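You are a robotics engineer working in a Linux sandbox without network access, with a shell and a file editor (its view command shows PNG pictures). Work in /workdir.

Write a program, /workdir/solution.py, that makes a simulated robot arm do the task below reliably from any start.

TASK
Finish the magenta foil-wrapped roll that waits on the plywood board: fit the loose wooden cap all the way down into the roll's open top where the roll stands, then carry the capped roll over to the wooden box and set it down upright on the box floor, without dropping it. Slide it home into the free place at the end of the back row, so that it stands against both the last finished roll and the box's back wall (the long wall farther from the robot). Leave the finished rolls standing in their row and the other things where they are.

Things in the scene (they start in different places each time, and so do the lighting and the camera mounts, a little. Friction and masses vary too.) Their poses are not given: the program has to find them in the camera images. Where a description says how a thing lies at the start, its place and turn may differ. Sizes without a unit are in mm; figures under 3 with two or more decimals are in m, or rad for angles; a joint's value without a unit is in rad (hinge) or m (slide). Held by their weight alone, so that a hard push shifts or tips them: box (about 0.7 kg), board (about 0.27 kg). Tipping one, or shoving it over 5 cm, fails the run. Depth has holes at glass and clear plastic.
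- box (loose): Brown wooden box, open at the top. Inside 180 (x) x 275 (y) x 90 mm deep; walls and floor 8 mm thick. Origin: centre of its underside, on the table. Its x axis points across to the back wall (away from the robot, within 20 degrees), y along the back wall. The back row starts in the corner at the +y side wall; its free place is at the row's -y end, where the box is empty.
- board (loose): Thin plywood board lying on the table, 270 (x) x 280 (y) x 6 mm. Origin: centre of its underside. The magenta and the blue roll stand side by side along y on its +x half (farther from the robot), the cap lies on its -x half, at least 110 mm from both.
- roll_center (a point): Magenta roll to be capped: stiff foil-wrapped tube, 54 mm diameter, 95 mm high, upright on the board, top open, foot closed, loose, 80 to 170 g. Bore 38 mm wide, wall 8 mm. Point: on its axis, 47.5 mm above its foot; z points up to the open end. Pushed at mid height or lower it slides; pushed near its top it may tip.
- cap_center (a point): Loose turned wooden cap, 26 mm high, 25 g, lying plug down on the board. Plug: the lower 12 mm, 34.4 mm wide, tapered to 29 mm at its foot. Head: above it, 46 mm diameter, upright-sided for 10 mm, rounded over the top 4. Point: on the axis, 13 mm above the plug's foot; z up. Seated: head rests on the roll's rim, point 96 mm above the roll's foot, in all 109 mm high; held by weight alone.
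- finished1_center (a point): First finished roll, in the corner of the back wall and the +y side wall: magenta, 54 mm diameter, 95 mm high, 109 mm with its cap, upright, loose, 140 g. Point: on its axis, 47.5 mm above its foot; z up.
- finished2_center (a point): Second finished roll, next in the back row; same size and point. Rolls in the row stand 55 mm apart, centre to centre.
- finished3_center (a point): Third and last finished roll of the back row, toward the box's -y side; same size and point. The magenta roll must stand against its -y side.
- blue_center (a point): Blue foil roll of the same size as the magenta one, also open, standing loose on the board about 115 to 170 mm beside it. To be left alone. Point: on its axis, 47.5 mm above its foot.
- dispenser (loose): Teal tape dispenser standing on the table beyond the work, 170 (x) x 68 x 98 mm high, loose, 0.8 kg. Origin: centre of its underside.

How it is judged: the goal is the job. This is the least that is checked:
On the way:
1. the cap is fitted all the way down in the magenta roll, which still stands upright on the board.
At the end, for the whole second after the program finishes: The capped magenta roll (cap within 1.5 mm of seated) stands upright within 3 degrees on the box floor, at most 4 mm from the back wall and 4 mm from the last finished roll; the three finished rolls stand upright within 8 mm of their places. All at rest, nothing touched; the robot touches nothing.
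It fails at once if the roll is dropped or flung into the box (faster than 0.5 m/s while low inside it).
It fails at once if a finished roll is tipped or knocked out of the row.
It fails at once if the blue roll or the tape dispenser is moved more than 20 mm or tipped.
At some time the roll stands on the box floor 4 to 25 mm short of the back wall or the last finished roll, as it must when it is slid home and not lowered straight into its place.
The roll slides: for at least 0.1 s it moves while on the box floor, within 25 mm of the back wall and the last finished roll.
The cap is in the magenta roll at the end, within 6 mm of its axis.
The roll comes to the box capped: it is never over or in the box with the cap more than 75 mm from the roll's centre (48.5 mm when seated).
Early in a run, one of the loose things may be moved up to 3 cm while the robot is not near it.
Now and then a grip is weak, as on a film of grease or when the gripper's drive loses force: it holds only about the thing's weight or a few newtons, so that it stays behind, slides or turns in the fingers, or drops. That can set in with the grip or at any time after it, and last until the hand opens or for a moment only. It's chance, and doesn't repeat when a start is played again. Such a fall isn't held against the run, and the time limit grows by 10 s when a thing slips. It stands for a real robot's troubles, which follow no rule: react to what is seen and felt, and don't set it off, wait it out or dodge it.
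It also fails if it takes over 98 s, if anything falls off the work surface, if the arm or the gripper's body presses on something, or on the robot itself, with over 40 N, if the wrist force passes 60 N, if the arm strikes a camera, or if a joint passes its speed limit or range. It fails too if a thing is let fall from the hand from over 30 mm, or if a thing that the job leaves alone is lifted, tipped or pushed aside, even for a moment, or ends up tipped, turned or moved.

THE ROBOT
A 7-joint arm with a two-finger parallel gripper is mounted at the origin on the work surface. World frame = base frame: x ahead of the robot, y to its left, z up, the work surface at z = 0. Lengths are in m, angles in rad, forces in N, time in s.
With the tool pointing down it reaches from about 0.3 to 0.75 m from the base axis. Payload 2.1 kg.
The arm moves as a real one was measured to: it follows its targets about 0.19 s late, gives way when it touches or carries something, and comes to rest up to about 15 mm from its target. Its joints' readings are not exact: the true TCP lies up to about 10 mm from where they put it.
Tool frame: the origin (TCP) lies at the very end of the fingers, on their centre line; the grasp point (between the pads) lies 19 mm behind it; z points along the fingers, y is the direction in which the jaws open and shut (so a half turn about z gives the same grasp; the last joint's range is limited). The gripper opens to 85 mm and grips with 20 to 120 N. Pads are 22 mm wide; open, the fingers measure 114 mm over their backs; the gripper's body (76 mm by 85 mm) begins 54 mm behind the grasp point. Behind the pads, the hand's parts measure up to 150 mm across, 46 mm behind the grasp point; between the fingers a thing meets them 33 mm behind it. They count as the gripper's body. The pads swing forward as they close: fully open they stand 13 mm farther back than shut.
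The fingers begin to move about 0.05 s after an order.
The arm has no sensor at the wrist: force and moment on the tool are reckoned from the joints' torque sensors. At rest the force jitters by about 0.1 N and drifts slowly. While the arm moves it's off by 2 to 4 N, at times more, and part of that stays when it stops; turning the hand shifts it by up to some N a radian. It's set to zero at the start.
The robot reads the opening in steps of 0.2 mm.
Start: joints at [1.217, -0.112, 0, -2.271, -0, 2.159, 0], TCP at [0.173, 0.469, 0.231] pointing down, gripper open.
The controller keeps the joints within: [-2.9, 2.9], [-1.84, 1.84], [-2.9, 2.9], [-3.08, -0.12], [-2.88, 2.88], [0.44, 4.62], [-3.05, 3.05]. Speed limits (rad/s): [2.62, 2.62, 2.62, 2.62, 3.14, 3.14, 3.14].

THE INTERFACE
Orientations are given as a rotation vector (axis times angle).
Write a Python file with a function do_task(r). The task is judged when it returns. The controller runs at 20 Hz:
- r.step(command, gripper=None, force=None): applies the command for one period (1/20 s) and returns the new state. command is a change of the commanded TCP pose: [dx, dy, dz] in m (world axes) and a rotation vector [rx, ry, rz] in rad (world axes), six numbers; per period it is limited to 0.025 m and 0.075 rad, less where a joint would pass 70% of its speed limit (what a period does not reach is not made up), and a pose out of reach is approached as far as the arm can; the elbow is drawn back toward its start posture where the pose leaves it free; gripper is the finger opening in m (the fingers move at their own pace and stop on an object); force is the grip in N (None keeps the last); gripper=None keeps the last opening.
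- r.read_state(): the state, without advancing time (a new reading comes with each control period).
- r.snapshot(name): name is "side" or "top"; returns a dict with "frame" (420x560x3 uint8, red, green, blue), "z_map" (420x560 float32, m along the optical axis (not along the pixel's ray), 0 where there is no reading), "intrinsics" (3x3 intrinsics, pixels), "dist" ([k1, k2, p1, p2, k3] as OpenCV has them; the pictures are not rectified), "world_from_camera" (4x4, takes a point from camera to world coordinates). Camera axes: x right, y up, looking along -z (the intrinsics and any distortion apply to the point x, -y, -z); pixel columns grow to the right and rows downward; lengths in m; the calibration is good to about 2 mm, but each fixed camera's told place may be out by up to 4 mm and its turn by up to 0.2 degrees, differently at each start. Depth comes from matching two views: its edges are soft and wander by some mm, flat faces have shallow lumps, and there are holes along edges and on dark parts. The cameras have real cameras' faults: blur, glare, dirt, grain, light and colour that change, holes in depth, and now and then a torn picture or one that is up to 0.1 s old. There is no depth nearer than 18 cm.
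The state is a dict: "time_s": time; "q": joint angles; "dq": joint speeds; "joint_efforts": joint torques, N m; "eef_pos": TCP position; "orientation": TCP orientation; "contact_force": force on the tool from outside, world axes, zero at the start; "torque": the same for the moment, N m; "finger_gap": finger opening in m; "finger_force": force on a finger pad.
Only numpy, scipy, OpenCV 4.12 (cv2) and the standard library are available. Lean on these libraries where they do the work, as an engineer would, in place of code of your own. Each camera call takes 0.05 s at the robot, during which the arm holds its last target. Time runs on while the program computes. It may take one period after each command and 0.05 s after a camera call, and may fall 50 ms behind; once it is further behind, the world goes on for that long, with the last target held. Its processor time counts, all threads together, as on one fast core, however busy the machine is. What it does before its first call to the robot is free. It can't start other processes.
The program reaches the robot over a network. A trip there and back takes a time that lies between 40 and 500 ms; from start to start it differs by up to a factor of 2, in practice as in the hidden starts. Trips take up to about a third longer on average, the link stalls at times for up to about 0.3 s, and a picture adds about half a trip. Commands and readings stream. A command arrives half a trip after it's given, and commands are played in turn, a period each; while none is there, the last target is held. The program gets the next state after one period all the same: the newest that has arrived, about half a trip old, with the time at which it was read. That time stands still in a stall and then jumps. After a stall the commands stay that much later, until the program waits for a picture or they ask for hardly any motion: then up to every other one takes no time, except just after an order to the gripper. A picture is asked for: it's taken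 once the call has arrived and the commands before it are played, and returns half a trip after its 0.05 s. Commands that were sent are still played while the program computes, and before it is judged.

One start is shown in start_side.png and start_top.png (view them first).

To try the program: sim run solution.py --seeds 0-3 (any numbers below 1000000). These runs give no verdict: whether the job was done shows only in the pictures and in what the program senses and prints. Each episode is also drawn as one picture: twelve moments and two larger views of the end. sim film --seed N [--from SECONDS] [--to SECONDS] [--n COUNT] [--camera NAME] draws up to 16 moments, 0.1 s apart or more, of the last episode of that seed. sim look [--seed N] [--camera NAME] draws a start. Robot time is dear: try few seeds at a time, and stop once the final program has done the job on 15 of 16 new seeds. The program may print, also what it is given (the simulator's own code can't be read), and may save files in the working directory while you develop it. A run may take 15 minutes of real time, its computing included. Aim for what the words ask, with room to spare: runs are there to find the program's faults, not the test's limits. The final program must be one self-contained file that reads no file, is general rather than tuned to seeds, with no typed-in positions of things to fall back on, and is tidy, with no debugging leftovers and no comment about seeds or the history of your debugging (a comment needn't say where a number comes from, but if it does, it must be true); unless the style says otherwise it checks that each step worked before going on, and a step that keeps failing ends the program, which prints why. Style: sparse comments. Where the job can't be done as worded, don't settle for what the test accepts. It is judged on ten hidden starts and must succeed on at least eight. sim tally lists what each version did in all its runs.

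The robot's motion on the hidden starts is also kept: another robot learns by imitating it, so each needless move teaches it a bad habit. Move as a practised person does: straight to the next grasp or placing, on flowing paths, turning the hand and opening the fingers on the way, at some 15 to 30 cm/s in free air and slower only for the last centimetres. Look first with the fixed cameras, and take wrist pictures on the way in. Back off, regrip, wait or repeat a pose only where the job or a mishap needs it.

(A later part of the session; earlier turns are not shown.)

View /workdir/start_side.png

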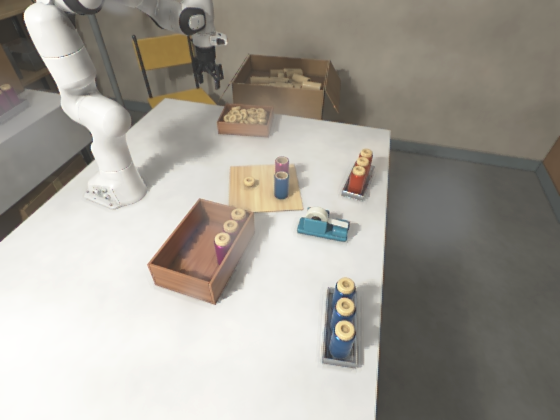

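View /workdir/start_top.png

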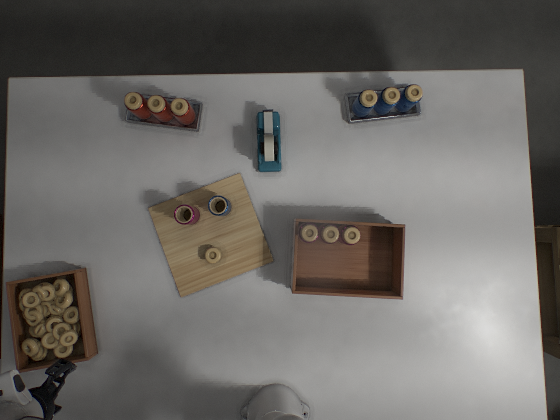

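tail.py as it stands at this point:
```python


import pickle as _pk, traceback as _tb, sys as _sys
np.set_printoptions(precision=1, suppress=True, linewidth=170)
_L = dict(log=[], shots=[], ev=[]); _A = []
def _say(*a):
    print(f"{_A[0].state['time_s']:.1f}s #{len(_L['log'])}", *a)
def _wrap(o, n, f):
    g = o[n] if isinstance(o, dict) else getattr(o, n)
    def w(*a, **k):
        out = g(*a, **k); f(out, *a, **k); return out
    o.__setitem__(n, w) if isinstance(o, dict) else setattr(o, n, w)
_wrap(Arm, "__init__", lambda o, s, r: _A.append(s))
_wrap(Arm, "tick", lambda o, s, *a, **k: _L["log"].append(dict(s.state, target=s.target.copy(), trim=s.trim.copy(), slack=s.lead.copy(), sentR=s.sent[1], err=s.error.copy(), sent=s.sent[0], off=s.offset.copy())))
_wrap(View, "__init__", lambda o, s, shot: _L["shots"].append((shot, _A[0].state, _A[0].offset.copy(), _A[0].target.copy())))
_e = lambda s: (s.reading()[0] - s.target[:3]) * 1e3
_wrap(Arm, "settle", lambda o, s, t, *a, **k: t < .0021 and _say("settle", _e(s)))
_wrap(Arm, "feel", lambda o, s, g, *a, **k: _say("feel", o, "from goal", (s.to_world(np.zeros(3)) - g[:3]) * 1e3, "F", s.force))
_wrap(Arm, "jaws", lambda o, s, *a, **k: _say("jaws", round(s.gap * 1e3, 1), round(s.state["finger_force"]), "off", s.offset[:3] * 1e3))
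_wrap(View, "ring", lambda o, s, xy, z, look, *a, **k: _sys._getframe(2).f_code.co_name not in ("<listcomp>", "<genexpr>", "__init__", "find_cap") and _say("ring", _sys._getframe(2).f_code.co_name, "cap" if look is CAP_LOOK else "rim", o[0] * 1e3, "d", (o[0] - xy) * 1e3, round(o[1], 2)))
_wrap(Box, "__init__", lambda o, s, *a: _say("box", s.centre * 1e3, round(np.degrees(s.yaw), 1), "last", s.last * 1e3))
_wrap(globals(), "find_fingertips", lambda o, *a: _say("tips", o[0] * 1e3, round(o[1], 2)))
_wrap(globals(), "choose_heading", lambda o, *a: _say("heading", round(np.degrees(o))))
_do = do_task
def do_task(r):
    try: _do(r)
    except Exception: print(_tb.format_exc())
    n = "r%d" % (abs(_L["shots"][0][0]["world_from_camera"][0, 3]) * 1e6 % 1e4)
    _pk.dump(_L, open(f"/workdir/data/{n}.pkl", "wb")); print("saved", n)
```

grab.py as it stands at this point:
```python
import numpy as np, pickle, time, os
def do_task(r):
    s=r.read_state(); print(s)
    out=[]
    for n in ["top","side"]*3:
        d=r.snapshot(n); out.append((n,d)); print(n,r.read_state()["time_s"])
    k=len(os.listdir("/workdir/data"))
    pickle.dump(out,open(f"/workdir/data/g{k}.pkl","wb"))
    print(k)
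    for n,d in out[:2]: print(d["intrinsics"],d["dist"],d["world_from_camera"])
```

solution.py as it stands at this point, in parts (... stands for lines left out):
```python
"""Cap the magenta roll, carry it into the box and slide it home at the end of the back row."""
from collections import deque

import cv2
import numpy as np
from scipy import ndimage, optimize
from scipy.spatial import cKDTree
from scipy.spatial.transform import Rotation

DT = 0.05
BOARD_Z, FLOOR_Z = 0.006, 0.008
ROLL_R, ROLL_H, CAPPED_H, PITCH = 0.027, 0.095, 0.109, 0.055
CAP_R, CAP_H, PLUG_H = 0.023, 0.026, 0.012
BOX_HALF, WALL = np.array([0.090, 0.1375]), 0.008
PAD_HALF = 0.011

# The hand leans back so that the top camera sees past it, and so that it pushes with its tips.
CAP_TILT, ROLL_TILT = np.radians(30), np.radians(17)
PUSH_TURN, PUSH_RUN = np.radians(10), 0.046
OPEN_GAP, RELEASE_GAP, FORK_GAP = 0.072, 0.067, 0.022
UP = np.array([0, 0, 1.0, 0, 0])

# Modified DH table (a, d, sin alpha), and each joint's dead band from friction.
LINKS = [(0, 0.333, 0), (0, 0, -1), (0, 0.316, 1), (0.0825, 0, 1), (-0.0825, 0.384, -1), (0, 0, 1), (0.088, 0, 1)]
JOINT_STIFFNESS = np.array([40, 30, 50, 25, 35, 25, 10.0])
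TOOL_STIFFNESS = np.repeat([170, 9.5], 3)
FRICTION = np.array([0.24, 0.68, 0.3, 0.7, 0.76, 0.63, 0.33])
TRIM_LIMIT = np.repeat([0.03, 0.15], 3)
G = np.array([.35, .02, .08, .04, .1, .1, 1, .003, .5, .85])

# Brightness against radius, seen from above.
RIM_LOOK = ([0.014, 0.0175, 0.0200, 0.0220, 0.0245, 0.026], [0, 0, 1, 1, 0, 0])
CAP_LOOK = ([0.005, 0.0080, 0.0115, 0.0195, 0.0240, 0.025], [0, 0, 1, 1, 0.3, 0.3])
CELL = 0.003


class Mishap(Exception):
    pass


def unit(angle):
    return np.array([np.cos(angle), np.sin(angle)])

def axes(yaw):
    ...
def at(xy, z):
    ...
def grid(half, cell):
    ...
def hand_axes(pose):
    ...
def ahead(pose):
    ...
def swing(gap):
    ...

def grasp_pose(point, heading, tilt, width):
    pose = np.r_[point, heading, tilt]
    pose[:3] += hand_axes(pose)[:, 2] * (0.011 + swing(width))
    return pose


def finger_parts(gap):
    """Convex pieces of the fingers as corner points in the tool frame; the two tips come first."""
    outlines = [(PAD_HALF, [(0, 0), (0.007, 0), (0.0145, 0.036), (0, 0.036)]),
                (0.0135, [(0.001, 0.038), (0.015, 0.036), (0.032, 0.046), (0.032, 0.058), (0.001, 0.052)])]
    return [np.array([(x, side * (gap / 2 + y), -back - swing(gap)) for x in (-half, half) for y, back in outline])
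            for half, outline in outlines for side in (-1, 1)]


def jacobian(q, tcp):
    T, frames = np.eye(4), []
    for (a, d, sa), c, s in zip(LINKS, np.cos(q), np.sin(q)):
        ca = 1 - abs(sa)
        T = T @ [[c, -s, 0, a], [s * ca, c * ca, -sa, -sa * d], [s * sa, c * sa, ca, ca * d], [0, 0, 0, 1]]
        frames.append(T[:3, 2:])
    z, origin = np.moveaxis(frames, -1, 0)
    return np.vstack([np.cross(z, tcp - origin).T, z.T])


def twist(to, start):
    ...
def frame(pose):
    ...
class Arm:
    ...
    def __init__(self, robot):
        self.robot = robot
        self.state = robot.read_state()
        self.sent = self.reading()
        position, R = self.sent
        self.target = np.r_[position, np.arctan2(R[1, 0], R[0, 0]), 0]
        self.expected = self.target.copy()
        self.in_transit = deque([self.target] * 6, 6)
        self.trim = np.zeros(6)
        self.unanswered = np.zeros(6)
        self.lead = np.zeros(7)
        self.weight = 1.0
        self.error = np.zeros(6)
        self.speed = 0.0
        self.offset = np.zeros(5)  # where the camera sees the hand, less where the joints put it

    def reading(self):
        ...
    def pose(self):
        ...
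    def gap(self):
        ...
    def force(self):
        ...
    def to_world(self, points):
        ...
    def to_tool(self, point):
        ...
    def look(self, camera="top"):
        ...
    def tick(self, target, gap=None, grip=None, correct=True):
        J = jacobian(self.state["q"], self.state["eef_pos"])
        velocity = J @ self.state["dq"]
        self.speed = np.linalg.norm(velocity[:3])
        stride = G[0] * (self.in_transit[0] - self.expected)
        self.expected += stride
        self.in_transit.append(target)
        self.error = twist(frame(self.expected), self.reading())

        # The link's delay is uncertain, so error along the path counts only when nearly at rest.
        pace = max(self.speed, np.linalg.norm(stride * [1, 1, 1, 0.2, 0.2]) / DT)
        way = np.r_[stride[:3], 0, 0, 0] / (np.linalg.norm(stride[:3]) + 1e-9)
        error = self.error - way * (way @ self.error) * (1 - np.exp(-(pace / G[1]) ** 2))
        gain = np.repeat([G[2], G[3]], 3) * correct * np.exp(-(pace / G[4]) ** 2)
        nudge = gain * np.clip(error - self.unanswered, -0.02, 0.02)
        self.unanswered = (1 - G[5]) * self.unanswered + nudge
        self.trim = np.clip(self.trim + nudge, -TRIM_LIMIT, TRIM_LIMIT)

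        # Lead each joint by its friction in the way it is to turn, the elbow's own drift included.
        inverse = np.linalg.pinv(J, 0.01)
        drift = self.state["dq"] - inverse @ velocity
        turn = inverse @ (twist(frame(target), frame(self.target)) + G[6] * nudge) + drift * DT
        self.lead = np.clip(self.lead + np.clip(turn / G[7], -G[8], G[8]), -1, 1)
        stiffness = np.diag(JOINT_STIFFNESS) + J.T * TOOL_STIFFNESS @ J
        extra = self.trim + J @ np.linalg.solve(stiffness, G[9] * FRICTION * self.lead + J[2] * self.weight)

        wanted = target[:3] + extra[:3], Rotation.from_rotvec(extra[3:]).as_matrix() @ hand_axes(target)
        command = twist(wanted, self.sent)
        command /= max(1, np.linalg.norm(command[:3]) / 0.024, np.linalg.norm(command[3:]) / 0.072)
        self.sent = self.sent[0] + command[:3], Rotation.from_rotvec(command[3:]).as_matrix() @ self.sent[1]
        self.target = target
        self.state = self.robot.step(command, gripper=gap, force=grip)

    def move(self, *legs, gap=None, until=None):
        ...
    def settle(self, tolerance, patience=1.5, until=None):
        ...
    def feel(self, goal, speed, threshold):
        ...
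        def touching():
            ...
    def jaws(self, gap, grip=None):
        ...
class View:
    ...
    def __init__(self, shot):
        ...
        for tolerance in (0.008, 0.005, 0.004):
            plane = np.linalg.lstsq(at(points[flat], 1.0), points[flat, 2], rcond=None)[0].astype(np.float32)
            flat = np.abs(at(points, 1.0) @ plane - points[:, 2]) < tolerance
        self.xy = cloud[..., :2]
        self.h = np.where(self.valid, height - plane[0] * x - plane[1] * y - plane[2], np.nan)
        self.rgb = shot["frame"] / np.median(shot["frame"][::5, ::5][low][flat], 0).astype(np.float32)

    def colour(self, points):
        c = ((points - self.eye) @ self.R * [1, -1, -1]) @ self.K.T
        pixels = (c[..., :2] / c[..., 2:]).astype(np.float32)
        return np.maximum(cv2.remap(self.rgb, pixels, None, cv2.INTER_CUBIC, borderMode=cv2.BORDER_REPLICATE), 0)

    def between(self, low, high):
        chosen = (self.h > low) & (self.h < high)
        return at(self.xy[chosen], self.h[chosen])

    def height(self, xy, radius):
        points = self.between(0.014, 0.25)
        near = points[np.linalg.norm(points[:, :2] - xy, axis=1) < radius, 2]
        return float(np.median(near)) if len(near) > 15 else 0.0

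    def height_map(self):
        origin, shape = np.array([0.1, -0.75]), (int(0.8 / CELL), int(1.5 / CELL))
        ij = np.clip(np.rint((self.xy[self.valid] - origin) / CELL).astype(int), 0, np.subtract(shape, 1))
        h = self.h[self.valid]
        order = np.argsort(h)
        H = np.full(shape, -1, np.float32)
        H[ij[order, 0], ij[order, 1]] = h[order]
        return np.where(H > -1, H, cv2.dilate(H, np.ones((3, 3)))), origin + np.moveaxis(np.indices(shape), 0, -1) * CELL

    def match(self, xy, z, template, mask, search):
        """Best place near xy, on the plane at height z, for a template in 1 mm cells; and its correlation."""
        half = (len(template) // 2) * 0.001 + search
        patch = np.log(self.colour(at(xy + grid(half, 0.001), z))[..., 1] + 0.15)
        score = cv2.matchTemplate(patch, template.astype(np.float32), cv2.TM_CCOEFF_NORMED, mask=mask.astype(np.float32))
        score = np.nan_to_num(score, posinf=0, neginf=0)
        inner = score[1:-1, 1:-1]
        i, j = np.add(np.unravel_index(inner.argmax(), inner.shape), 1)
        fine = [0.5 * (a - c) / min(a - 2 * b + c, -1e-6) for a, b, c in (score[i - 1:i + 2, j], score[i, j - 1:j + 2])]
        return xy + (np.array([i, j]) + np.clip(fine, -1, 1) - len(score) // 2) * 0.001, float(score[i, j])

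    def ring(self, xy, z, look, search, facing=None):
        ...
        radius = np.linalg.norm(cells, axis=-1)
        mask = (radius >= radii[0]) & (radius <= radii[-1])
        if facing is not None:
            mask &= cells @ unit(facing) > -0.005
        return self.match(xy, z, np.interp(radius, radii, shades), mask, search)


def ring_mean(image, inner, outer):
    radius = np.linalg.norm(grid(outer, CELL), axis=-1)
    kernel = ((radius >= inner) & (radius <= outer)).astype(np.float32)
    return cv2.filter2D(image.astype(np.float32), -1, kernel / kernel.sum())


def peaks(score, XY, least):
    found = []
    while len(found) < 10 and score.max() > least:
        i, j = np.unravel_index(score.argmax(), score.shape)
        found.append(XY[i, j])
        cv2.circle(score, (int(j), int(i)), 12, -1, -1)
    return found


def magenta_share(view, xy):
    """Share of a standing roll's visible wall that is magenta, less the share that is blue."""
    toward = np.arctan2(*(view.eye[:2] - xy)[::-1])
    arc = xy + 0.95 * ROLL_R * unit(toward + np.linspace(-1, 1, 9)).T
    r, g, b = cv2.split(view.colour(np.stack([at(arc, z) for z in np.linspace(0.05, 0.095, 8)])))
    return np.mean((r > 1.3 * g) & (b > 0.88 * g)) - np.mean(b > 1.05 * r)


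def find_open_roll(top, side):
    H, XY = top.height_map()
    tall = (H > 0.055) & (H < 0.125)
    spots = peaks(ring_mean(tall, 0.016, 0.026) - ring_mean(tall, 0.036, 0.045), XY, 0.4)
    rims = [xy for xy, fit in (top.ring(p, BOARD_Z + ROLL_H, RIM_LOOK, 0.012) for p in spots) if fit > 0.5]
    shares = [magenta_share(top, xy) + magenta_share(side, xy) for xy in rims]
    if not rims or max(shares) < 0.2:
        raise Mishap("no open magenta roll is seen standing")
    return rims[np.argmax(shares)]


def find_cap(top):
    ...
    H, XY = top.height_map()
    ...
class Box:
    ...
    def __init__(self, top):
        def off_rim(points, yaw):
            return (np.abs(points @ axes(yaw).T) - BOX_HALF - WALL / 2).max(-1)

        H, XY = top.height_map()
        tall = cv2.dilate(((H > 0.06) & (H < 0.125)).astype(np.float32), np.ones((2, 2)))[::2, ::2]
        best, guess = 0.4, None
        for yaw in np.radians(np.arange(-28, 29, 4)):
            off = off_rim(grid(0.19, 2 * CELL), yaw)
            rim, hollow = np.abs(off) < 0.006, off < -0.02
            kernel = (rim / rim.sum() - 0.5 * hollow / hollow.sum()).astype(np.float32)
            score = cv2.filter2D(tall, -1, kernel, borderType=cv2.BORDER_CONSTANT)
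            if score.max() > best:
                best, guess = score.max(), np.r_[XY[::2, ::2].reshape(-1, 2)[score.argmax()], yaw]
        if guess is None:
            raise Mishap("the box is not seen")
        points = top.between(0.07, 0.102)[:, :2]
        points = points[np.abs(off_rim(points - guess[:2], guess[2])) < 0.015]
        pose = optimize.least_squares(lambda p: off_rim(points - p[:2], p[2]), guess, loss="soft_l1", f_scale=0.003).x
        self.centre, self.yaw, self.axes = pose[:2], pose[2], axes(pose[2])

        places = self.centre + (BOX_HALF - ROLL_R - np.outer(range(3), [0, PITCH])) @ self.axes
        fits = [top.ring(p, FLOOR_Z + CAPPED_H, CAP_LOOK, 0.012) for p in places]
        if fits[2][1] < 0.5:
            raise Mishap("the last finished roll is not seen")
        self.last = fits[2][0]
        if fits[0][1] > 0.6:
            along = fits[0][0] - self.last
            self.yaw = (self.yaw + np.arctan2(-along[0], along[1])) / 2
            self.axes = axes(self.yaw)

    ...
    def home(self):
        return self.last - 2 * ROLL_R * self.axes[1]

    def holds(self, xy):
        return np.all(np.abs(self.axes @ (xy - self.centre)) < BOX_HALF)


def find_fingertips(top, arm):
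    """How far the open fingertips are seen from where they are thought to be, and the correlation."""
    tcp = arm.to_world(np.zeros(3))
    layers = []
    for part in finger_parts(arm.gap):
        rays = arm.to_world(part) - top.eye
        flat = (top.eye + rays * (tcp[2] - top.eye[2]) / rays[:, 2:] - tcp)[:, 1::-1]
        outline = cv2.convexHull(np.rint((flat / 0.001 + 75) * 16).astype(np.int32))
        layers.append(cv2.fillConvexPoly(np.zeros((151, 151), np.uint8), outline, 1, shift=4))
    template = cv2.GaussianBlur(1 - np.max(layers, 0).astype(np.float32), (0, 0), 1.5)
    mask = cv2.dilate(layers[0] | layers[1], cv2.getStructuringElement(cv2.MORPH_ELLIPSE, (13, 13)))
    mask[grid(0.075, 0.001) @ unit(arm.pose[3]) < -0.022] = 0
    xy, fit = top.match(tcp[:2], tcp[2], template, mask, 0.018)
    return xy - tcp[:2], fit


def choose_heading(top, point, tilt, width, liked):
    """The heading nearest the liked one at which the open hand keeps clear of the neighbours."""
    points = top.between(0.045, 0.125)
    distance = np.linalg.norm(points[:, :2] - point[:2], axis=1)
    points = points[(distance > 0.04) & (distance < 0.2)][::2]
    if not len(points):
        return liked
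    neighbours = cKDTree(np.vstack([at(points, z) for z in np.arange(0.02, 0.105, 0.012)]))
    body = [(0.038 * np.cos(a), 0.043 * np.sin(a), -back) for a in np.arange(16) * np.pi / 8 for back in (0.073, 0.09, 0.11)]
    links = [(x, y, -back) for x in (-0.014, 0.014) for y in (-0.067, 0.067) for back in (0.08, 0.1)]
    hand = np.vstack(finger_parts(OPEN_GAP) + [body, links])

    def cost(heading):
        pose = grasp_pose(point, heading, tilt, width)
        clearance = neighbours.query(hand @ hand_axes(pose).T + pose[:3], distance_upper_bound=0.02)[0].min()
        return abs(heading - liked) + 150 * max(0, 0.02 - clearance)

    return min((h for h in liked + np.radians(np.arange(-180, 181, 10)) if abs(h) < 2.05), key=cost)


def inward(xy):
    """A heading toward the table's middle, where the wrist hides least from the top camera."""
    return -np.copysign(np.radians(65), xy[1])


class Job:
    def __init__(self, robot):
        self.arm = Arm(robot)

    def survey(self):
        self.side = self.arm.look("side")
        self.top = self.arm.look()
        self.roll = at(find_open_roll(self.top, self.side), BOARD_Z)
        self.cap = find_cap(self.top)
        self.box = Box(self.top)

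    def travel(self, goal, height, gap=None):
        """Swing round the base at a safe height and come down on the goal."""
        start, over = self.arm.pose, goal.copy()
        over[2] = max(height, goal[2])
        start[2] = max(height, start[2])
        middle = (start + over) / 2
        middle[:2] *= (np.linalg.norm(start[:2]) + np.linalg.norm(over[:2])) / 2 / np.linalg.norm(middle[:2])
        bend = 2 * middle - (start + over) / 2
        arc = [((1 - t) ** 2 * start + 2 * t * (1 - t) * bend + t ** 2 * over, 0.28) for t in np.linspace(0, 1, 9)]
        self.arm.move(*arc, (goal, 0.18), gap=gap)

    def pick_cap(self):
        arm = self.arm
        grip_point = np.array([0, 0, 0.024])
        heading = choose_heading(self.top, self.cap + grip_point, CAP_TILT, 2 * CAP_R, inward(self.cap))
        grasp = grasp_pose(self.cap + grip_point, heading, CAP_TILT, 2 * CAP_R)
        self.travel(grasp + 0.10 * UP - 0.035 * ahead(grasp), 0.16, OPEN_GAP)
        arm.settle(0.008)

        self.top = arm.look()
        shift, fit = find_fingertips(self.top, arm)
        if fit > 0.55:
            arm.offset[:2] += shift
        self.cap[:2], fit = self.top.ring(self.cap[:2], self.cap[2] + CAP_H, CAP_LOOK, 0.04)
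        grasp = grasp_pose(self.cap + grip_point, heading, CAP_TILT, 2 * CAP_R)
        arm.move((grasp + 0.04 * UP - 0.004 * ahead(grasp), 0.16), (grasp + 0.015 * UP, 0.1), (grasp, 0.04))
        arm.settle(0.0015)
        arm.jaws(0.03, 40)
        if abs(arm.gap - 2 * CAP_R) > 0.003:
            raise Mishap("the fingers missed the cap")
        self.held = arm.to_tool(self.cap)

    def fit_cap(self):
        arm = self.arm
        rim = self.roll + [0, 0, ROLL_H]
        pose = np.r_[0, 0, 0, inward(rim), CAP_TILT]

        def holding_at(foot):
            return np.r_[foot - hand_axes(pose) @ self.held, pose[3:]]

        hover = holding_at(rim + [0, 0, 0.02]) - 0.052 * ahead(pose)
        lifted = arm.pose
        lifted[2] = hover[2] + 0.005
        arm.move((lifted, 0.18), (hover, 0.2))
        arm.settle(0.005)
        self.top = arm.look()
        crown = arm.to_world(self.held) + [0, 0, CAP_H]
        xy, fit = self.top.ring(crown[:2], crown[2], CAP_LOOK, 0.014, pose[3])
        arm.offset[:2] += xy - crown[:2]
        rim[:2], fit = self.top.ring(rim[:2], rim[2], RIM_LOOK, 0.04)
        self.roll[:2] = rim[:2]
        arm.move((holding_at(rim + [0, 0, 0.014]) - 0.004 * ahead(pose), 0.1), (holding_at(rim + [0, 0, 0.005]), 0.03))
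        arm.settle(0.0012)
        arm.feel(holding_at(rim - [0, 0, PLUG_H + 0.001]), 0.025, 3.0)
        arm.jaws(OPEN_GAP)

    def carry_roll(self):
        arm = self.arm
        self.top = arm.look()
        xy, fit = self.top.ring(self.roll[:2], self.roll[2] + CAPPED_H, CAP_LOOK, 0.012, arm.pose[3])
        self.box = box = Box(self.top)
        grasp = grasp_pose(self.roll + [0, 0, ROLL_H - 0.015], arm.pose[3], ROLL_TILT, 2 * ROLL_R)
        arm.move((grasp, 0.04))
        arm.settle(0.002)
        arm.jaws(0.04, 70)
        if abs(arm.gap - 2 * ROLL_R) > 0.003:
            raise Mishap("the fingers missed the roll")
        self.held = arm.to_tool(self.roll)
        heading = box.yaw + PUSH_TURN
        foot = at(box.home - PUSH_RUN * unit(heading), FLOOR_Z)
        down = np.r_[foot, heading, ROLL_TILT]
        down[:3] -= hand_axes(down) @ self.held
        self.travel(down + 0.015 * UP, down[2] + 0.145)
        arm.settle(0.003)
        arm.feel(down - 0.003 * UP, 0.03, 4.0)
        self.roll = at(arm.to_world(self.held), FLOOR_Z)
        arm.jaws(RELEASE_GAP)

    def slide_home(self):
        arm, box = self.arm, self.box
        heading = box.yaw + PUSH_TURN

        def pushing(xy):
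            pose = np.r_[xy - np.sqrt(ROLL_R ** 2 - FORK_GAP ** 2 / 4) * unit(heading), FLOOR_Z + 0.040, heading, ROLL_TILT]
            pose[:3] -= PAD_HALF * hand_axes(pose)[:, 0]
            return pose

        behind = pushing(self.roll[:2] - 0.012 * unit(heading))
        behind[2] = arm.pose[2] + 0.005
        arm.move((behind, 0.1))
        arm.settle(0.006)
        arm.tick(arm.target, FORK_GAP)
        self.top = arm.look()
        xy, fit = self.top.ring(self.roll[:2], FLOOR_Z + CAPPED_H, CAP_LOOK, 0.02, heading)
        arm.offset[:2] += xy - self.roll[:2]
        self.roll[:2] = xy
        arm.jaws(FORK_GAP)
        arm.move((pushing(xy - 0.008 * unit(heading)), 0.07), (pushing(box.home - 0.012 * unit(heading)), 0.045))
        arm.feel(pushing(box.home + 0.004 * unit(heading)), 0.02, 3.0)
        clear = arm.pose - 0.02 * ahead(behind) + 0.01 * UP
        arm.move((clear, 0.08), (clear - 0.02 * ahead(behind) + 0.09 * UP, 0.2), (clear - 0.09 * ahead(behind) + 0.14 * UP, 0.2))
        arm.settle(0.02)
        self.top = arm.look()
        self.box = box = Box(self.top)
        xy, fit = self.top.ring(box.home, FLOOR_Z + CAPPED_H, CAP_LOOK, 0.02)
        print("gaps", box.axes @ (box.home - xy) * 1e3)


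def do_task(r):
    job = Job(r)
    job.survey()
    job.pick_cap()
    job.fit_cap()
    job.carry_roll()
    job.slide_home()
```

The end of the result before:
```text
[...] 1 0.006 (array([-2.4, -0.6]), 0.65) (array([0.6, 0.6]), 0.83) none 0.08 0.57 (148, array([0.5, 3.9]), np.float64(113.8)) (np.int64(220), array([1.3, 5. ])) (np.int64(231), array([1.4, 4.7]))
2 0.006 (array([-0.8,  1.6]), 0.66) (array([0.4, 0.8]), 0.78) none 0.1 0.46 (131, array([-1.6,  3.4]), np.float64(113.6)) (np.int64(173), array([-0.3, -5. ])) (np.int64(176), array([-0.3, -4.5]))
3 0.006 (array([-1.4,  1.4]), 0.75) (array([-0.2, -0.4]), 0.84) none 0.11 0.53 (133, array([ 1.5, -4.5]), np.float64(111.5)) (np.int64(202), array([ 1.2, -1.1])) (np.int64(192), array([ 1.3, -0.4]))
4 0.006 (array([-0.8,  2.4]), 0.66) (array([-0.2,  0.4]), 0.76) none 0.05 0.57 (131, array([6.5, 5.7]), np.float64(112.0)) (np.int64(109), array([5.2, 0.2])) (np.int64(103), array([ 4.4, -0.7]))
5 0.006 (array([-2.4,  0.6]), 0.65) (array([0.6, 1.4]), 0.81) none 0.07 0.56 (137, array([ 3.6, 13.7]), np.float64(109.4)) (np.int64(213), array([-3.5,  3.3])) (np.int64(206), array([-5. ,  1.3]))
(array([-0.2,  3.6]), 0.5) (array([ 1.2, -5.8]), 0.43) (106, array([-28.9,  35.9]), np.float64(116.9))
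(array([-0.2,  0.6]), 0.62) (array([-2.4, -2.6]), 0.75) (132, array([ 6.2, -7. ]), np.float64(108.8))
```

```bash
cd /workdir; cp solution.py old1.py; python3 - <<'E'
s=open("solution.py").read()
def sub(a,b,new):
    global s
    i=s.index(a);j=s.index(b,i) if b else len(s);s=s[:i]+new+s[j:]
def rep(a,b):
    global s
    assert a in s,a;s=s.replace(a,b)
sub("PAD_HALF = 0.011","class Mishap",'''PAD_HALF = 0.011
CAP_GRIP_Z, ROLL_GRIP_Z, PUSH_Z = 0.024, 0.080, 0.038

# The hand leans back so that the top camera sees past it, and so that it pushes with its tips.
CAP_TILT, ROLL_TILT = np.radians(30), np.radians(17)
PUSH_TURN, PUSH_RUN = np.radians(10), 0.048
OPEN_GAP, RELEASE_GAP, FORK_GAP = 0.072, 0.066, 0.026
UP = np.array([0, 0, 1.0, 0, 0])
CELL = 0.003

# Modified DH table (a, d, sin alpha). Stiffness, friction and weights share one arbitrary scale.
LINKS = [(0, 0.333, 0), (0, 0, -1), (0, 0.316, 1), (0.0825, 0, 1), (-0.0825, 0.384, -1), (0, 0, 1), (0.088, 0, 1)]
JOINT_STIFFNESS = np.array([40, 30, 50, 25, 35, 25, 10.0])
TOOL_STIFFNESS = np.repeat([170, 9.5], 3)
FRICTION = np.array([0.20, 0.56, 0.25, 0.58, 0.63, 0.52, 0.27])
HAND_WEIGHT, ROLL_WEIGHT = 1.0, 0.5
TRIM_LIMIT = np.repeat([0.03, 0.15], 3)


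''')
rep("G[0] *","0.6 *");rep("G[1]","0.04");rep("[G[2], G[3]]","[0.085, 0.035]");rep("G[4]","0.09");rep("(1 - G[5])","0.97");rep("G[6]","2.5");rep("G[7], -G[8], G[8]","0.0012, -0.45, 0.45");rep("G[9] * ","")
rep("self.weight = 1.0","self.weight = HAND_WEIGHT\n        self.forces = deque([self.force] * 14, 14)")
rep("force=grip)\n","force=grip)\n        self.forces.append(self.force)\n")
rep("def grid(",'''def raised(point, height):
    return point + [0, 0, height]


def grid(''')
sub("def finger_parts","def jacobian",'''def hand_parts(gap):
    """Fingertips, outer links, inner links and palm as convex sets of points in the tool frame."""
    y, s = 500 * gap + 1, 1000 * swing(gap)
    outlines = [(11, [(y, s), (y + 6, s), (y + 12, s + 10), (y + 12, s + 45), (y, s + 38)]),
                (13.5, [(y + 5, s + 43), (y + 30, s + 43), (y + 30, s + 60), (y + 5, s + 52)]),
                (20.5, [(y + 4, s + 45), (y + 12, s + 45), (18, 105), (4, 100)]),
                (30, [(0, 91), (20, 91), (42, 110), (0, 110)])]
    return [np.array([(x, side * out, -back) for x in (-half, half) for out, back in outline]) / 1000
            for half, outline in outlines for side in (-1, 1)]


''')
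sub("    def feel(","    def jaws",'''    def halt(self):
        """Give up the rest of a move and stay where the hand is."""
        self.tick(np.r_[self.reading()[0], self.target[3:]], correct=False)
        self.in_transit.extend([self.target] * self.in_transit.maxlen)
        self.expected = self.target.copy()

    def feel(self, *legs, way, within, threshold):
        """Move, but stop on a push back against `way` within some distance of the end. True on contact."""
        goal = legs[-1][0][:3]

        def touching():
            push = np.array(self.forces) @ -way[:3]
            near = (goal - self.to_world(np.zeros(3))) @ way[:3] < within
            return near and push[-1] - np.median(push[:8]) > threshold

        touched = self.move(*legs, until=touching) or self.settle(0.001, 0.8, touching)
        if touched:
            self.halt()
        return touched

''')
sub("    def colour(","    def between",'''    def pixels(self, points):
        c = ((points - self.eye) @ self.R * [1, -1, -1]) @ self.K.T
        return (c[..., :2] / c[..., 2:]).astype(np.float32)

    def colour(self, points):
        return np.maximum(cv2.remap(self.rgb, self.pixels(points), None, cv2.INTER_CUBIC, None, cv2.BORDER_REPLICATE), 0)

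    def onto(self, points, z):
        """Where the points appear on the level plane at height z."""
        rays = points - self.eye
        return (self.eye + rays * (z - self.eye[2]) / rays[..., 2:])[..., :2]

''')
sub("    def height(self","    def height_map","")
sub("    def match(","def ring_mean",'''
def best_match(score, xy):
    """Place and value of the peak of a score map in 1 mm cells centred on xy."""
    score = np.nan_to_num(score, posinf=0, neginf=0)
    inner = score[1:-1, 1:-1]
    i, j = np.add(np.unravel_index(inner.argmax(), inner.shape), 1)
    fine = [0.5 * (a - c) / min(a - 2 * b + c, -1e-6) for a, b, c in (score[i - 1:i + 2, j], score[i, j - 1:j + 2])]
    return xy + (np.array([i, j]) + np.clip(fine, -1, 1) - len(score) // 2) * 0.001, float(score[i, j])


def correlate(image, template):
    return cv2.matchTemplate(image.astype(np.float32), template.astype(np.float32), cv2.TM_CCORR)


def match_rim(top, foot, search):
    """Axis of an open roll near the given foot, from the pale ring round its bore, and the fit."""
    radius = np.linalg.norm(grid(0.026, 0.001), axis=-1)
    template = np.interp(radius, [0.0175, 0.020, 0.022, 0.0245], [0, 1, 1, 0]).astype(np.float32)
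    mask = ((radius >= 0.014) & (radius <= 0.026)).astype(np.float32)
    patch = np.log(top.colour(at(foot[:2] + grid(0.026 + search, 0.001), foot[2] + ROLL_H))[..., 1] + 0.15)
    return best_match(cv2.matchTemplate(patch, template, cv2.TM_CCOEFF_NORMED, mask=mask), foot[:2])


def match_cap(top, crown, search):
    """Axis of a cap near the given crown point, from the edges of its dimple and outline, and the fit."""
    cells = grid(0.032, 0.001) @ [1, 1j]
    skirt = (top.onto(raised(crown, PLUG_H - CAP_H), crown[2]) - crown[:2]) @ [1, 1j] + 1e-9
    outer = cells - skirt * np.clip((cells / skirt).real, 0.2, 1)
    dimple = 2.5 * np.exp(-((abs(cells) - 0.009) / 0.0012) ** 2)
    outline = np.exp(-((abs(outer) - 0.0225) / 0.0015) ** 2)

    # Doubled angles make an edge count whether the cap is paler or darker than its ground.
    kernel = (dimple * np.exp(2j * np.angle(cells)) + outline * np.exp(2j * np.angle(outer))) / (dimple + outline).sum()
    patch = np.log(top.colour(at(crown[:2] + grid(0.032 + search, 0.001), crown[2])).mean(-1) + 0.15)
    slope = np.dstack(np.gradient(cv2.GaussianBlur(patch, (0, 0), 1))) @ [1, 1j]
    edges = slope ** 2 / (abs(slope) ** 2 + 0.015 ** 2)
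    return best_match(correlate(edges.real, kernel.real) + correlate(edges.imag, kernel.imag), crown[:2])


def match_hand(top, arm):
    """How far the dark fingers are seen from where they are thought to be, and the fit."""
    tcp = arm.to_world(np.zeros(3))
    shape = np.zeros((483, 483), np.uint8)
    for part in hand_parts(arm.gap):
        corners = (top.onto(arm.to_world(part), tcp[2]) - tcp[:2])[:, ::-1] * 3000 + 241
        cv2.fillConvexPoly(shape, cv2.convexHull(np.rint(corners).astype(np.int32)), 255)
    shape = cv2.resize(shape, (161, 161), interpolation=cv2.INTER_AREA)
    template = cv2.GaussianBlur(0.5 - shape / 255, (0, 0), 1.3)
    mask = cv2.morphologyEx(shape, cv2.MORPH_GRADIENT, cv2.getStructuringElement(cv2.MORPH_ELLIPSE, (15, 15))) > 127
    mask &= grid(0.08, 0.001) @ unit(arm.pose[3]) > -0.045

    plane = at(tcp[:2] + grid(0.1, 0.001), tcp[2])
    patch = np.log(np.minimum(top.colour(plane)[..., 0], 0.8) + 0.15)
    wrist = cv2.dilate((top.h > tcp[2] + 0.17).astype(np.uint8), np.ones((7, 7)))
    seen = 1 - cv2.remap(wrist, top.pixels(plane), None, cv2.INTER_NEAREST)
    count = np.maximum(correlate(seen, mask), 1)
    p, pp, t, tt, pt = (correlate(seen * patch ** a, mask * template ** b) / count
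                        for a, b in ((1, 0), (2, 0), (0, 1), (0, 2), (1, 1)))
    score = (pt - p * t) / np.sqrt(np.maximum((pp - p * p) * (tt - t * t), 1e-5))
    return best_match(score * (count > 0.15 * mask.sum()), np.zeros(2))


''')
sub("def find_open_roll","class Box",'''def standing_on(top, xy):
    """The point under a thing: on the board if wood colour surrounds it, else on the table."""
    around = at(xy + 0.036 * unit(np.linspace(0, 2 * np.pi, 24)).T[None], 0.0)
    r, _, b = cv2.split(top.colour(around))
    return at(xy, BOARD_Z if np.mean(r > 1.15 * b) > 0.4 else 0.0)


def find_roll(top, side, box):
    """The foot of the standing magenta roll that is not in the finished row, and whether it has its cap."""
    H, XY = top.height_map()
    tall = (H > 0.055) & (H < 0.135)
    spots = peaks(ring_mean(tall, 0.016, 0.026) - 0.6 * ring_mean(tall, 0.036, 0.045), XY, 0.45)
    found = []
    for spot in spots:
        if np.linalg.norm(box.row - spot, axis=1).min() < 0.035:
            continue
        foot = at(spot, FLOOR_Z if box.holds(spot) else BOARD_Z)
        capped = crown_plane(top, spot)[0] > foot[2] + ROLL_H
        xy, fit = match_cap(top, raised(foot, CAPPED_H), 0.014) if capped else match_rim(top, foot, 0.014)
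        if fit > (0.3 if capped else 0.4):
            share = magenta_share(top, xy) + magenta_share(side, xy) + box.holds(xy)
            found.append((share, at(xy, foot[2]), capped))
    share, foot, capped = max(found, key=lambda f: f[0], default=(0, None, None))
    if share < 0.25:
        raise Mishap("the magenta roll is not seen standing")
    return foot, capped


def find_cap(top):
    """The foot of the loose cap, which lies plug down on the board or the table."""
    H, XY = top.height_map()
    score = ring_mean((H > 0.017) & (H < 0.05), 0, 0.018) - ring_mean((H > 0.017) & (H < 0.125), 0.030, 0.042)
    fits = [match_cap(top, raised(standing_on(top, spot), CAP_H), 0.012) for spot in peaks(score, XY, 0.45)]
    xy, fit = max(fits, key=lambda f: f[1], default=(None, 0))
    if fit < 0.35:
        raise Mishap("the loose cap is not seen lying plug down")
    return standing_on(top, xy)


def crown_plane(top, xy):
    """Height and slope of whatever closes a roll's top; height 0 if it is open."""
    points = top.between(-0.02, 0.15)
    points = points[np.linalg.norm(top.onto(points, 0.11) - xy, axis=1) < 0.016]
    if len(points) < 25 or np.percentile(points[:, 2], 25) < 0.092:
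        return 0.0, 0.0
    points = points[points[:, 2] > 0.092]
    plane = np.linalg.lstsq(at(points[:, :2] - xy, 1.0), points[:, 2], rcond=None)[0]
    return plane[2], np.hypot(*plane[:2])


def cap_is_seated(top, foot):
    height, slope = crown_plane(top, foot[:2])
    return -0.012 < height - foot[2] - CAPPED_H < 0.004 and slope < 0.4


def locate_from_side(side, foot):
    """How far the side camera sees the magenta wall's axis from the given foot; None if it sees none."""
    r, g, b = cv2.split(side.rgb)
    wall = (r > 1.4 * g) & (b > 0.92 * g) & (side.h > foot[2] - 0.02) & (side.h < foot[2] + 0.07)
    sight = axes(np.arctan2(*(foot - side.eye)[1::-1]))
    points = (side.xy[wall] - foot[:2]) @ sight.T
    points = points[np.linalg.norm(points, axis=1) < 0.055]
    if len(points) < 40:
        return None
    across = np.percentile(points[:, 1], [8, 92]).mean()
    front = points[np.argsort(np.abs(points[:, 1] - across))[:len(points) // 2], 0]
    return np.array([np.median(front) + ROLL_R, across]) @ sight


''')
rep("len(found) < 10","len(found) < 24")
sub("        places = self.centre","        if fits[0][1]",'''        self.row = self.centre + (BOX_HALF - ROLL_R - np.outer(range(3), [0, PITCH])) @ self.axes
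        fits = [match_cap(top, at(place, FLOOR_Z + CAPPED_H), 0.012) for place in self.row]
        if fits[2][1] < 0.45:
            raise Mishap("the last finished roll is not seen")
        self.last = fits[2][0]
''')
sub("def find_fingertips","def choose_heading","")
rep("finger_parts(OPEN_GAP)","hand_parts(OPEN_GAP)")
rep("from collections import deque","from collections import Counter, deque")
sub("class Job:",None,'''class Job:
    def __init__(self, robot):
        self.arm = Arm(robot)
        self.top = self.box = None
        self.roll = self.cap = None  # feet, in the world
        self.capped = False
        self.held = None  # foot of the thing in the hand, in the tool frame
        self.side_bias = np.zeros(2)

    def see(self, interpret):
        """Interpret a new top picture, and another if that one is no good."""
        for pictures_left in (1, 0):
            try:
                self.top = self.arm.look()
                return interpret(self.top)
            except Mishap:
                if not pictures_left:
                    raise

    def survey(self, top):
        side = self.arm.look("side")
        self.refresh_box(top)
        self.roll, self.capped = find_roll(top, side, self.box)
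        if not self.capped:
            bias = locate_from_side(side, self.roll)
            if bias is not None and np.linalg.norm(bias) < 0.01:
                self.side_bias = bias
            if self.held is None:
                self.cap = find_cap(top)

    def refresh_box(self, top):
        try:
            self.box = Box(top)
        except Mishap:
            if self.box is None:
                raise

    def grips(self, radius):
        return -0.005 < self.arm.gap - 2 * radius < 0.002

    def holding_at(self, foot, heading, tilt):
        pose = np.r_[foot, heading, tilt]
        pose[:3] -= hand_axes(pose) @ self.held
        return pose

    def close_on(self, foot, radius, grip_z, force, name):
        arm = self.arm
        arm.jaws(0.03, force)
        if not self.grips(radius):
            raise Mishap(f"the fingers missed the {name}")
        self.held = arm.to_tool(foot) - [0, arm.to_tool(raised(foot, grip_z))[1], 0]

    def let_go(self, gap):
        self.held, self.arm.weight = None, HAND_WEIGHT
        self.arm.jaws(gap)

    def travel(self, goal, height, gap=None, until=None):
        """Rise, swing round the base at a safe height and come down on the goal."""
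        start, over = self.arm.pose, goal.copy()
        over[2], start[2] = max(height, goal[2]), max(height, start[2])
        middle = (start + over) / 2
        middle[:2] *= (np.linalg.norm(start[:2]) + np.linalg.norm(over[:2])) / 2 / np.linalg.norm(middle[:2])
        bend = 2 * middle - (start + over) / 2
        arc = [((1 - t) ** 2 * start + 2 * t * (1 - t) * bend + t ** 2 * over, 0.28) for t in np.arange(1, 9) / 8]
        return (self.arm.move((start, 0.18), *arc, (goal, 0.18), gap=gap, until=until)
                or self.arm.settle(0.012, until=until))

    def find_hand(self, top):
        shift, fit = match_hand(top, self.arm)
        if fit > 0.55:
            self.arm.offset[:2] += shift
        return fit > 0.55

    def pick_cap(self):
        arm = self.arm

        def plan(top, liked):
            point = raised(self.cap, CAP_GRIP_Z)
            return grasp_pose(point, choose_heading(top, point, CAP_TILT, 2 * CAP_R, liked), CAP_TILT, 2 * CAP_R)

        def aim(top):
            xy, fit = match_cap(top, raised(self.cap, CAP_H), 0.04)
            if fit < 0.3:
                raise Mishap("the cap is not seen under the hand")
            self.cap[:2] = xy
            self.find_hand(top)

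        grasp = plan(self.top, inward(self.cap))
        self.travel(grasp + 0.105 * UP - 0.035 * ahead(grasp), 0.16, OPEN_GAP)
        self.see(aim)
        grasp = plan(self.top, grasp[3])
        arm.move((grasp + 0.05 * UP - 0.004 * ahead(grasp), 0.16), (grasp + 0.018 * UP, 0.12), (grasp, 0.04))
        arm.settle(0.002, 1.0)
        self.close_on(self.cap, CAP_R, CAP_GRIP_Z, 40, "cap")

    def fit_cap(self):
        arm = self.arm
        heading = choose_heading(self.top, raised(self.roll, ROLL_GRIP_Z), ROLL_TILT, 2 * ROLL_R, inward(self.roll))

        def plug_at(height):
            return self.holding_at(raised(self.roll, ROLL_H + height), heading, CAP_TILT)

        def plug_height():
            return arm.to_world(self.held)[2] - self.roll[2] - ROLL_H

        def lost():
            return not self.grips(CAP_R)

        def aim(top):
            hand_seen = self.find_hand(top)
            crown = raised(arm.to_world(self.held), CAP_H)
            cap, cap_fit = match_cap(top, crown, 0.012 if hand_seen else 0.02)
            rim, rim_fit = match_rim(top, self.roll, 0.04)
            if rim_fit < 0.38:
                raise Mishap("the roll's open top is not seen")
            if cap_fit > 0.3:
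                self.held = arm.to_tool(at(cap, crown[2] - CAP_H))
            elif not hand_seen:
                raise Mishap("the cap is not seen in the hand")
            self.roll[:2] = rim

        hover = plug_at(0.024)
        hover -= 0.055 * ahead(hover)
        lifted = arm.pose
        lifted[2] = max(lifted[2], hover[2])
        if arm.move((lifted, 0.18), (hover, 0.2), until=lost) or arm.settle(0.012, until=lost):
            raise Mishap("the cap slipped from the fingers")
        self.see(aim)
        arm.move((plug_at(0.015) - 0.004 * ahead(hover), 0.1), (plug_at(0.006), 0.03))
        arm.settle(0.0015)
        if lost():
            raise Mishap("the cap slipped from the fingers")
        touched = arm.feel((plug_at(-PLUG_H - 0.001), 0.025), way=-UP, within=0.02, threshold=3.0)
        short = plug_height() + PLUG_H
        if short > PLUG_H - 0.001:
            raise Mishap("the plug stands on the rim")
        if touched and short > 0.002:
            # The fingertips have met the rim, which gives their true height.
            lowest = min(arm.to_world(part)[:, 2].min() for part in hand_parts(arm.gap))
            arm.offset[2] += np.clip(self.roll[2] + ROLL_H - lowest, -0.006, 0.006)
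        self.let_go(OPEN_GAP)

    def check_cap(self, top):
        self.find_hand(top)
        self.refresh_box(top)
        xy, fit = match_cap(top, raised(self.roll, CAPPED_H), 0.015)
        if fit < 0.3 or not cap_is_seated(top, at(xy, self.roll[2])):
            raise Mishap("the cap is not seated")
        self.roll[:2] = xy

    def press_cap(self):
        """Tap a cap that lies askew down into the roll with the closed fingertips."""
        heading = self.box.yaw + PUSH_TURN if self.box.holds(self.roll[:2]) else inward(self.roll)
        crown = np.r_[raised(self.roll, CAPPED_H), heading, 0]
        self.travel(crown + 0.03 * UP, 0.16, 0.008)
        self.arm.feel((crown, 0.02), way=-UP, within=0.025, threshold=2.5)

    def reach_roll(self):
        point = raised(self.roll, ROLL_GRIP_Z)
        heading = choose_heading(self.top, point, ROLL_TILT, 2 * ROLL_R, inward(point))
        above = grasp_pose(raised(point, 0.06), heading, CAP_TILT, 2 * ROLL_R)
        self.travel(above - 0.02 * ahead(above), 0.16, OPEN_GAP)

    def pick_roll(self):
        arm = self.arm
        grasp = grasp_pose(raised(self.roll, ROLL_GRIP_Z), arm.pose[3], ROLL_TILT, 2 * ROLL_R)
        arm.move((grasp + 0.008 * UP, 0.05), (grasp, 0.03))
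        arm.settle(0.002, 1.2)
        self.close_on(self.roll, ROLL_R, ROLL_GRIP_Z, 70, "roll")
        arm.weight = HAND_WEIGHT + ROLL_WEIGHT

    def set_down(self):
        arm, heading = self.arm, self.box.yaw + PUSH_TURN
        down = self.holding_at(at(self.box.home - PUSH_RUN * unit(heading), FLOOR_Z), heading, ROLL_TILT)

        def lost():
            return not self.grips(ROLL_R)

        if self.travel(down + 0.135 * UP, down[2] + 0.145, until=lost):
            raise Mishap("the roll slipped from the fingers")
        shift = locate_from_side(arm.look("side"), arm.to_world(self.held))
        if shift is not None:
            arm.offset[:2] += np.clip(shift - self.side_bias, -0.02, 0.02)
        arm.feel((down + 0.11 * UP, 0.12), (down + 0.025 * UP, 0.15), (down - 0.008 * UP, 0.035),
                 way=-UP, within=0.035, threshold=4.0)
        if lost():
            raise Mishap("the roll slipped from the fingers")
        foot = arm.to_world(self.held)
        if foot[2] > FLOOR_Z + 0.036:
            raise Mishap("the roll was stopped above the box floor")
        if abs(foot[2] - FLOOR_Z) < 0.007:
            arm.offset[2] += FLOOR_Z - foot[2]
        self.roll = at(foot, FLOOR_Z)
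        self.let_go(RELEASE_GAP)

        def aim(top):
            xy, fit = match_cap(top, raised(self.roll, CAPPED_H), 0.02)
            if fit < 0.25:
                raise Mishap("the roll is not seen where it was set down")
            arm.offset[:2] += xy - self.roll[:2]
            self.roll[:2] = xy
            last, fit = match_cap(top, at(self.box.last, FLOOR_Z + CAPPED_H), 0.02)
            if fit > 0.55:
                self.box.last = last

        behind = self.pushing(self.roll, -0.012)
        behind[2] = arm.pose[2] + 0.003
        arm.move((behind, 0.1))
        arm.settle(0.008)
        arm.tick(arm.target, FORK_GAP)
        self.see(aim)

    def pushing(self, point, advance):
        """The pose in which the half-closed fingertips cradle a roll that stands `advance` beyond the point."""
        pose = np.r_[point[:2], FLOOR_Z + PUSH_Z, self.box.yaw + PUSH_TURN, ROLL_TILT]
        pose[:3] -= PAD_HALF * hand_axes(pose)[:, 0]
        return pose + (advance - np.sqrt(ROLL_R ** 2 - FORK_GAP ** 2 / 4)) * ahead(pose)

    def slide_home(self):
        arm = self.arm
        if arm.gap > FORK_GAP + 0.025:
            arm.jaws(FORK_GAP)
        start, end = self.pushing(self.roll, -0.009), self.pushing(self.box.home, 0.005)
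        slow_from = end - min(0.014, 0.5 * (end - start) @ ahead(end)) * ahead(end)
        arm.feel((start, 0.08), (slow_from, 0.05), (end, 0.018), way=ahead(end), within=0.009, threshold=2.5)
        free = arm.pose - 0.02 * ahead(end) + 0.008 * UP
        arm.move((free, 0.1), (free - 0.02 * ahead(end) + 0.085 * UP, 0.22), (free - 0.08 * ahead(end) + 0.13 * UP, 0.25))
        arm.settle(0.02, 0.2)

    def check_home(self, top):
        self.refresh_box(top)
        box = self.box
        xy, fit = match_cap(top, at(box.home, FLOOR_Z + CAPPED_H), 0.02)
        if fit < 0.3 or not cap_is_seated(top, at(xy, FLOOR_Z)):
            raise Mishap("the capped roll is not seen in the row")
        to_wall, to_row = box.axes[0] @ (box.last - xy), np.linalg.norm(box.last - xy) - 2 * ROLL_R
        if max(to_wall + 0.0005, to_row) > 0.003:
            raise Mishap("the roll stands short of its place")
        print(f"Done: {to_wall * 1000:.1f} mm off the row's line, {to_row * 1000:.1f} mm from the last finished roll.")

    def run(self):
        """Look at how far the job has got and do the rest."""
        if self.held is None or not self.grips(ROLL_R):
            self.see(self.survey)
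            if self.capped and not cap_is_seated(self.top, self.roll):
                self.press_cap()
            if self.box.holds(self.roll[:2]):
                if not self.capped:
                    raise Mishap("the roll stands in the box without its cap")
                self.travel(self.pushing(self.roll, -0.018) + 0.04 * UP, 0.16, FORK_GAP)
            else:
                if self.capped:
                    self.reach_roll()
                else:
                    if self.held is None:
                        self.pick_cap()
                    self.fit_cap()
                self.see(self.check_cap)
                self.pick_roll()
        if self.held is not None:
            self.set_down()
        self.slide_home()
        self.see(self.check_home)

    def withdraw(self, distance):
        """Get the hand up and out of the cameras' way, keeping hold of anything still gripped."""
        arm = self.arm
        arm.settle(0.012, 0.6)
        had_roll = arm.weight > HAND_WEIGHT
        if had_roll and self.grips(CAP_R):
            # The roll slid out from under its cap.
            arm.weight = HAND_WEIGHT
            self.held = arm.to_tool(raised(arm.to_world(np.array([0, 0, -0.012])), -CAP_GRIP_Z))
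        elif self.held is None or not (self.grips(CAP_R) or self.grips(ROLL_R)):
            if arm.gap > FORK_GAP + 0.002:
                self.let_go(RELEASE_GAP)
        up = arm.pose
        up[2] = max(up[2], 0.17 if self.held is None else 0.22)
        away = up - distance * ahead(up)
        away[:2] *= np.clip(np.linalg.norm(away[:2]), 0.35, 0.7) / np.linalg.norm(away[:2])
        arm.move((up, 0.15), (away, 0.2))
        arm.settle(0.012, 0.6)


def do_task(r):
    job, mishaps = Job(r), Counter()
    while True:
        try:
            return job.run()
        except Mishap as mishap:
            reason = str(mishap)
        mishaps[reason] += 1
        if mishaps[reason] == 3 or job.arm.state["time_s"] > 88:
            print(f"Giving up: {reason}.")
            return
        print(f"Trying again: {reason}.")
        job.withdraw(0.05 * mishaps[reason])
''')
open("solution.py","w").write(s)
t=open("tail.py").read()
i=t.index('_wrap(Arm, "feel"');j=t.index('_wrap(Arm, "jaws"')
t=t[:i]+'_wrap(Arm, "feel", lambda o, s, *g, **k: _say("feel", o, "from goal", (s.to_world(np.zeros(3)) - g[-1][0][:3]) * 1e3, "F", s.force))\n'+t[j:]
i=t.index('_wrap(View, "ring"');j=t.index('_wrap(Box')
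t=t[:i]+'''for _n in ("match_cap", "match_rim"):
    _wrap(globals(), _n, lambda o, v, p, *a, _n=_n: _sys._getframe(2).f_code.co_name in ("aim", "check_cap", "check_home") and _say(_n, o[0] * 1e3, "d", (o[0] - p[:2]) * 1e3, round(o[1], 2)))
_wrap(globals(), "locate_from_side", lambda o, *a: _say("side", None if o is None else o * 1e3))
_wrap(globals(), "cap_is_seated", lambda o, t, f: _say("seated", o, np.array(crown_plane(t, f[:2])) * [1e3, 100]))
'''+t[j:].replace("find_fingertips","match_hand")
open("tail.py","w").write(t)
E
cat > v11.py <<'E'
from solution import *
import old1,pickle,time
np.set_printoptions(precision=1,suppress=True,linewidth=200)
for k in range(6):
  for f in (0,2):
    o=pickle.load(open(f"data/g{k}.pkl","rb"));t0=time.process_time();t=View(o[f][1]);s=View(o[f+1][1]);c=find_cap(t);b=Box(t);r=find_roll(t,s,b);t0=time.process_time()-t0
    T=old1.View(o[f][1]);print(k,round(t0,2),r[0]*1e3,r[1],c*1e3,(c-old1.find_cap(T))*1e3,round(match_cap(t,raised(c,CAP_H),.01)[1],2),(b.last-old1.Box(T).last)*1e3,np.array(crown_plane(t,b.last))*1e3)
for n,h,r in (("r2727",[.5645,-.2543],[.5868,-.204]),("r6665",[.5948,.2585],[.625,.2154])):
    S=pickle.load(open(f"data/{n}.pkl","rb"))["shots"]
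    xy,f=match_cap(View(S[3][0]),np.r_[h,.145],.014);print((xy-h)*1e3,f)
    xy,f=match_cap(View(S[4][0]),np.r_[r,.115],.014);print((xy-r)*1e3,f,crown_plane(View(S[4][0]),xy))
    for x in S[2:6]:
        class Rb: read_state=lambda s:x[1]
        a,b=match_hand(View(x[0]),Arm(Rb()));print("  ",a*1e3,b)
E
python3 v11.py
```

```text
0 0.34 [ 586.7 -204.3    6. ] False [ 466.2 -129.1    6. ] [0.9 1.1 0. ] 0.71 [0.4 0.8] [112.1  70.6]
0 0.33 [ 586.7 -204.3    6. ] False [ 466.2 -129.1    6. ] [1.  1.2 0. ] 0.71 [0.6 0.8] [112.5 142.1]
1 0.37 [ 552.2 -212.8    6. ] False [ 487.4 -288.     6. ] [-0.3  1.4  0. ] 0.64 [1.1 1. ] [114.   25.5]
1 0.28 [ 552.2 -212.8    6. ] False [ 487.5 -288.     6. ] [-0.2  1.4  0. ] 0.65 [1.1 1. ] [113.   65.1]
2 0.29 [658.3 209.2   6. ] False [535.1 401.5   6. ] [-0.5  2.2  0. ] 0.65 [0.5 0.4] [113.8  66.1]
2 0.3 [658.3 209.2   6. ] False [535.1 401.4   6. ] [-0.4  2.1  0. ] 0.64 [0.5 0.5] [114.5  45.5]
3 0.29 [625.  215.4   6. ] False [492.3 211.6   6. ] [-1.6  1.7  0. ] 0.72 [-0.2 -0.2] [111.3  94.5]
3 0.28 [625.  215.4   6. ] False [492.3 211.6   6. ] [-1.6  1.7  0. ] 0.71 [-0.2 -0.1] [112.3 141.6]
4 0.28 [610.2 295.7   6. ] False [504.2 360.    6. ] [-1.5  3.2  0. ] 0.62 [-0.2  0.3] [112.2 154.4]
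4 0.28 [610.2 295.7   6. ] False [504.3 360.    6. ] [-1.4  3.2  0. ] 0.62 [0.  0.2] [111.6 184.6]
5 0.3 [ 626.3 -191.8    6. ] False [ 553.7 -150.1    6. ] [2.4 0.7 0. ] 0.65 [0.9 0.8] [110.4  86. ]
5 0.32 [ 626.3 -191.8    6. ] False [ 553.6 -150.1    6. ] [2.3 0.7 0. ] 0.65 [1.  0.7] [110.6 178.1]
[3.6 0.3] 0.48435890674591064
[ 1.1 -4.1] 0.49879035353660583 (np.float64(0.11765570243128862), np.float64(0.7199336178584539))
   [-0.2  1.4] 0.8877697587013245
   [1.7 2.4] 0.8116872906684875
   [0.3 0.9] 0.8596510887145996
   [-11.5  16.2] 0.7278978824615479
[0.4 0.7] 0.5798465013504028
[-1.7 -2.4] 0.7096469402313232 (np.float64(0.10887767229074881), np.float64(0.1910532568820734))
   [-4.4  0.3] 0.9166947603225708
   [-9. -0.] 0.8097684979438782
   [-9.4  1.6] 0.7284762263298035
   [-5.1 11.2] 0.3700619637966156
```

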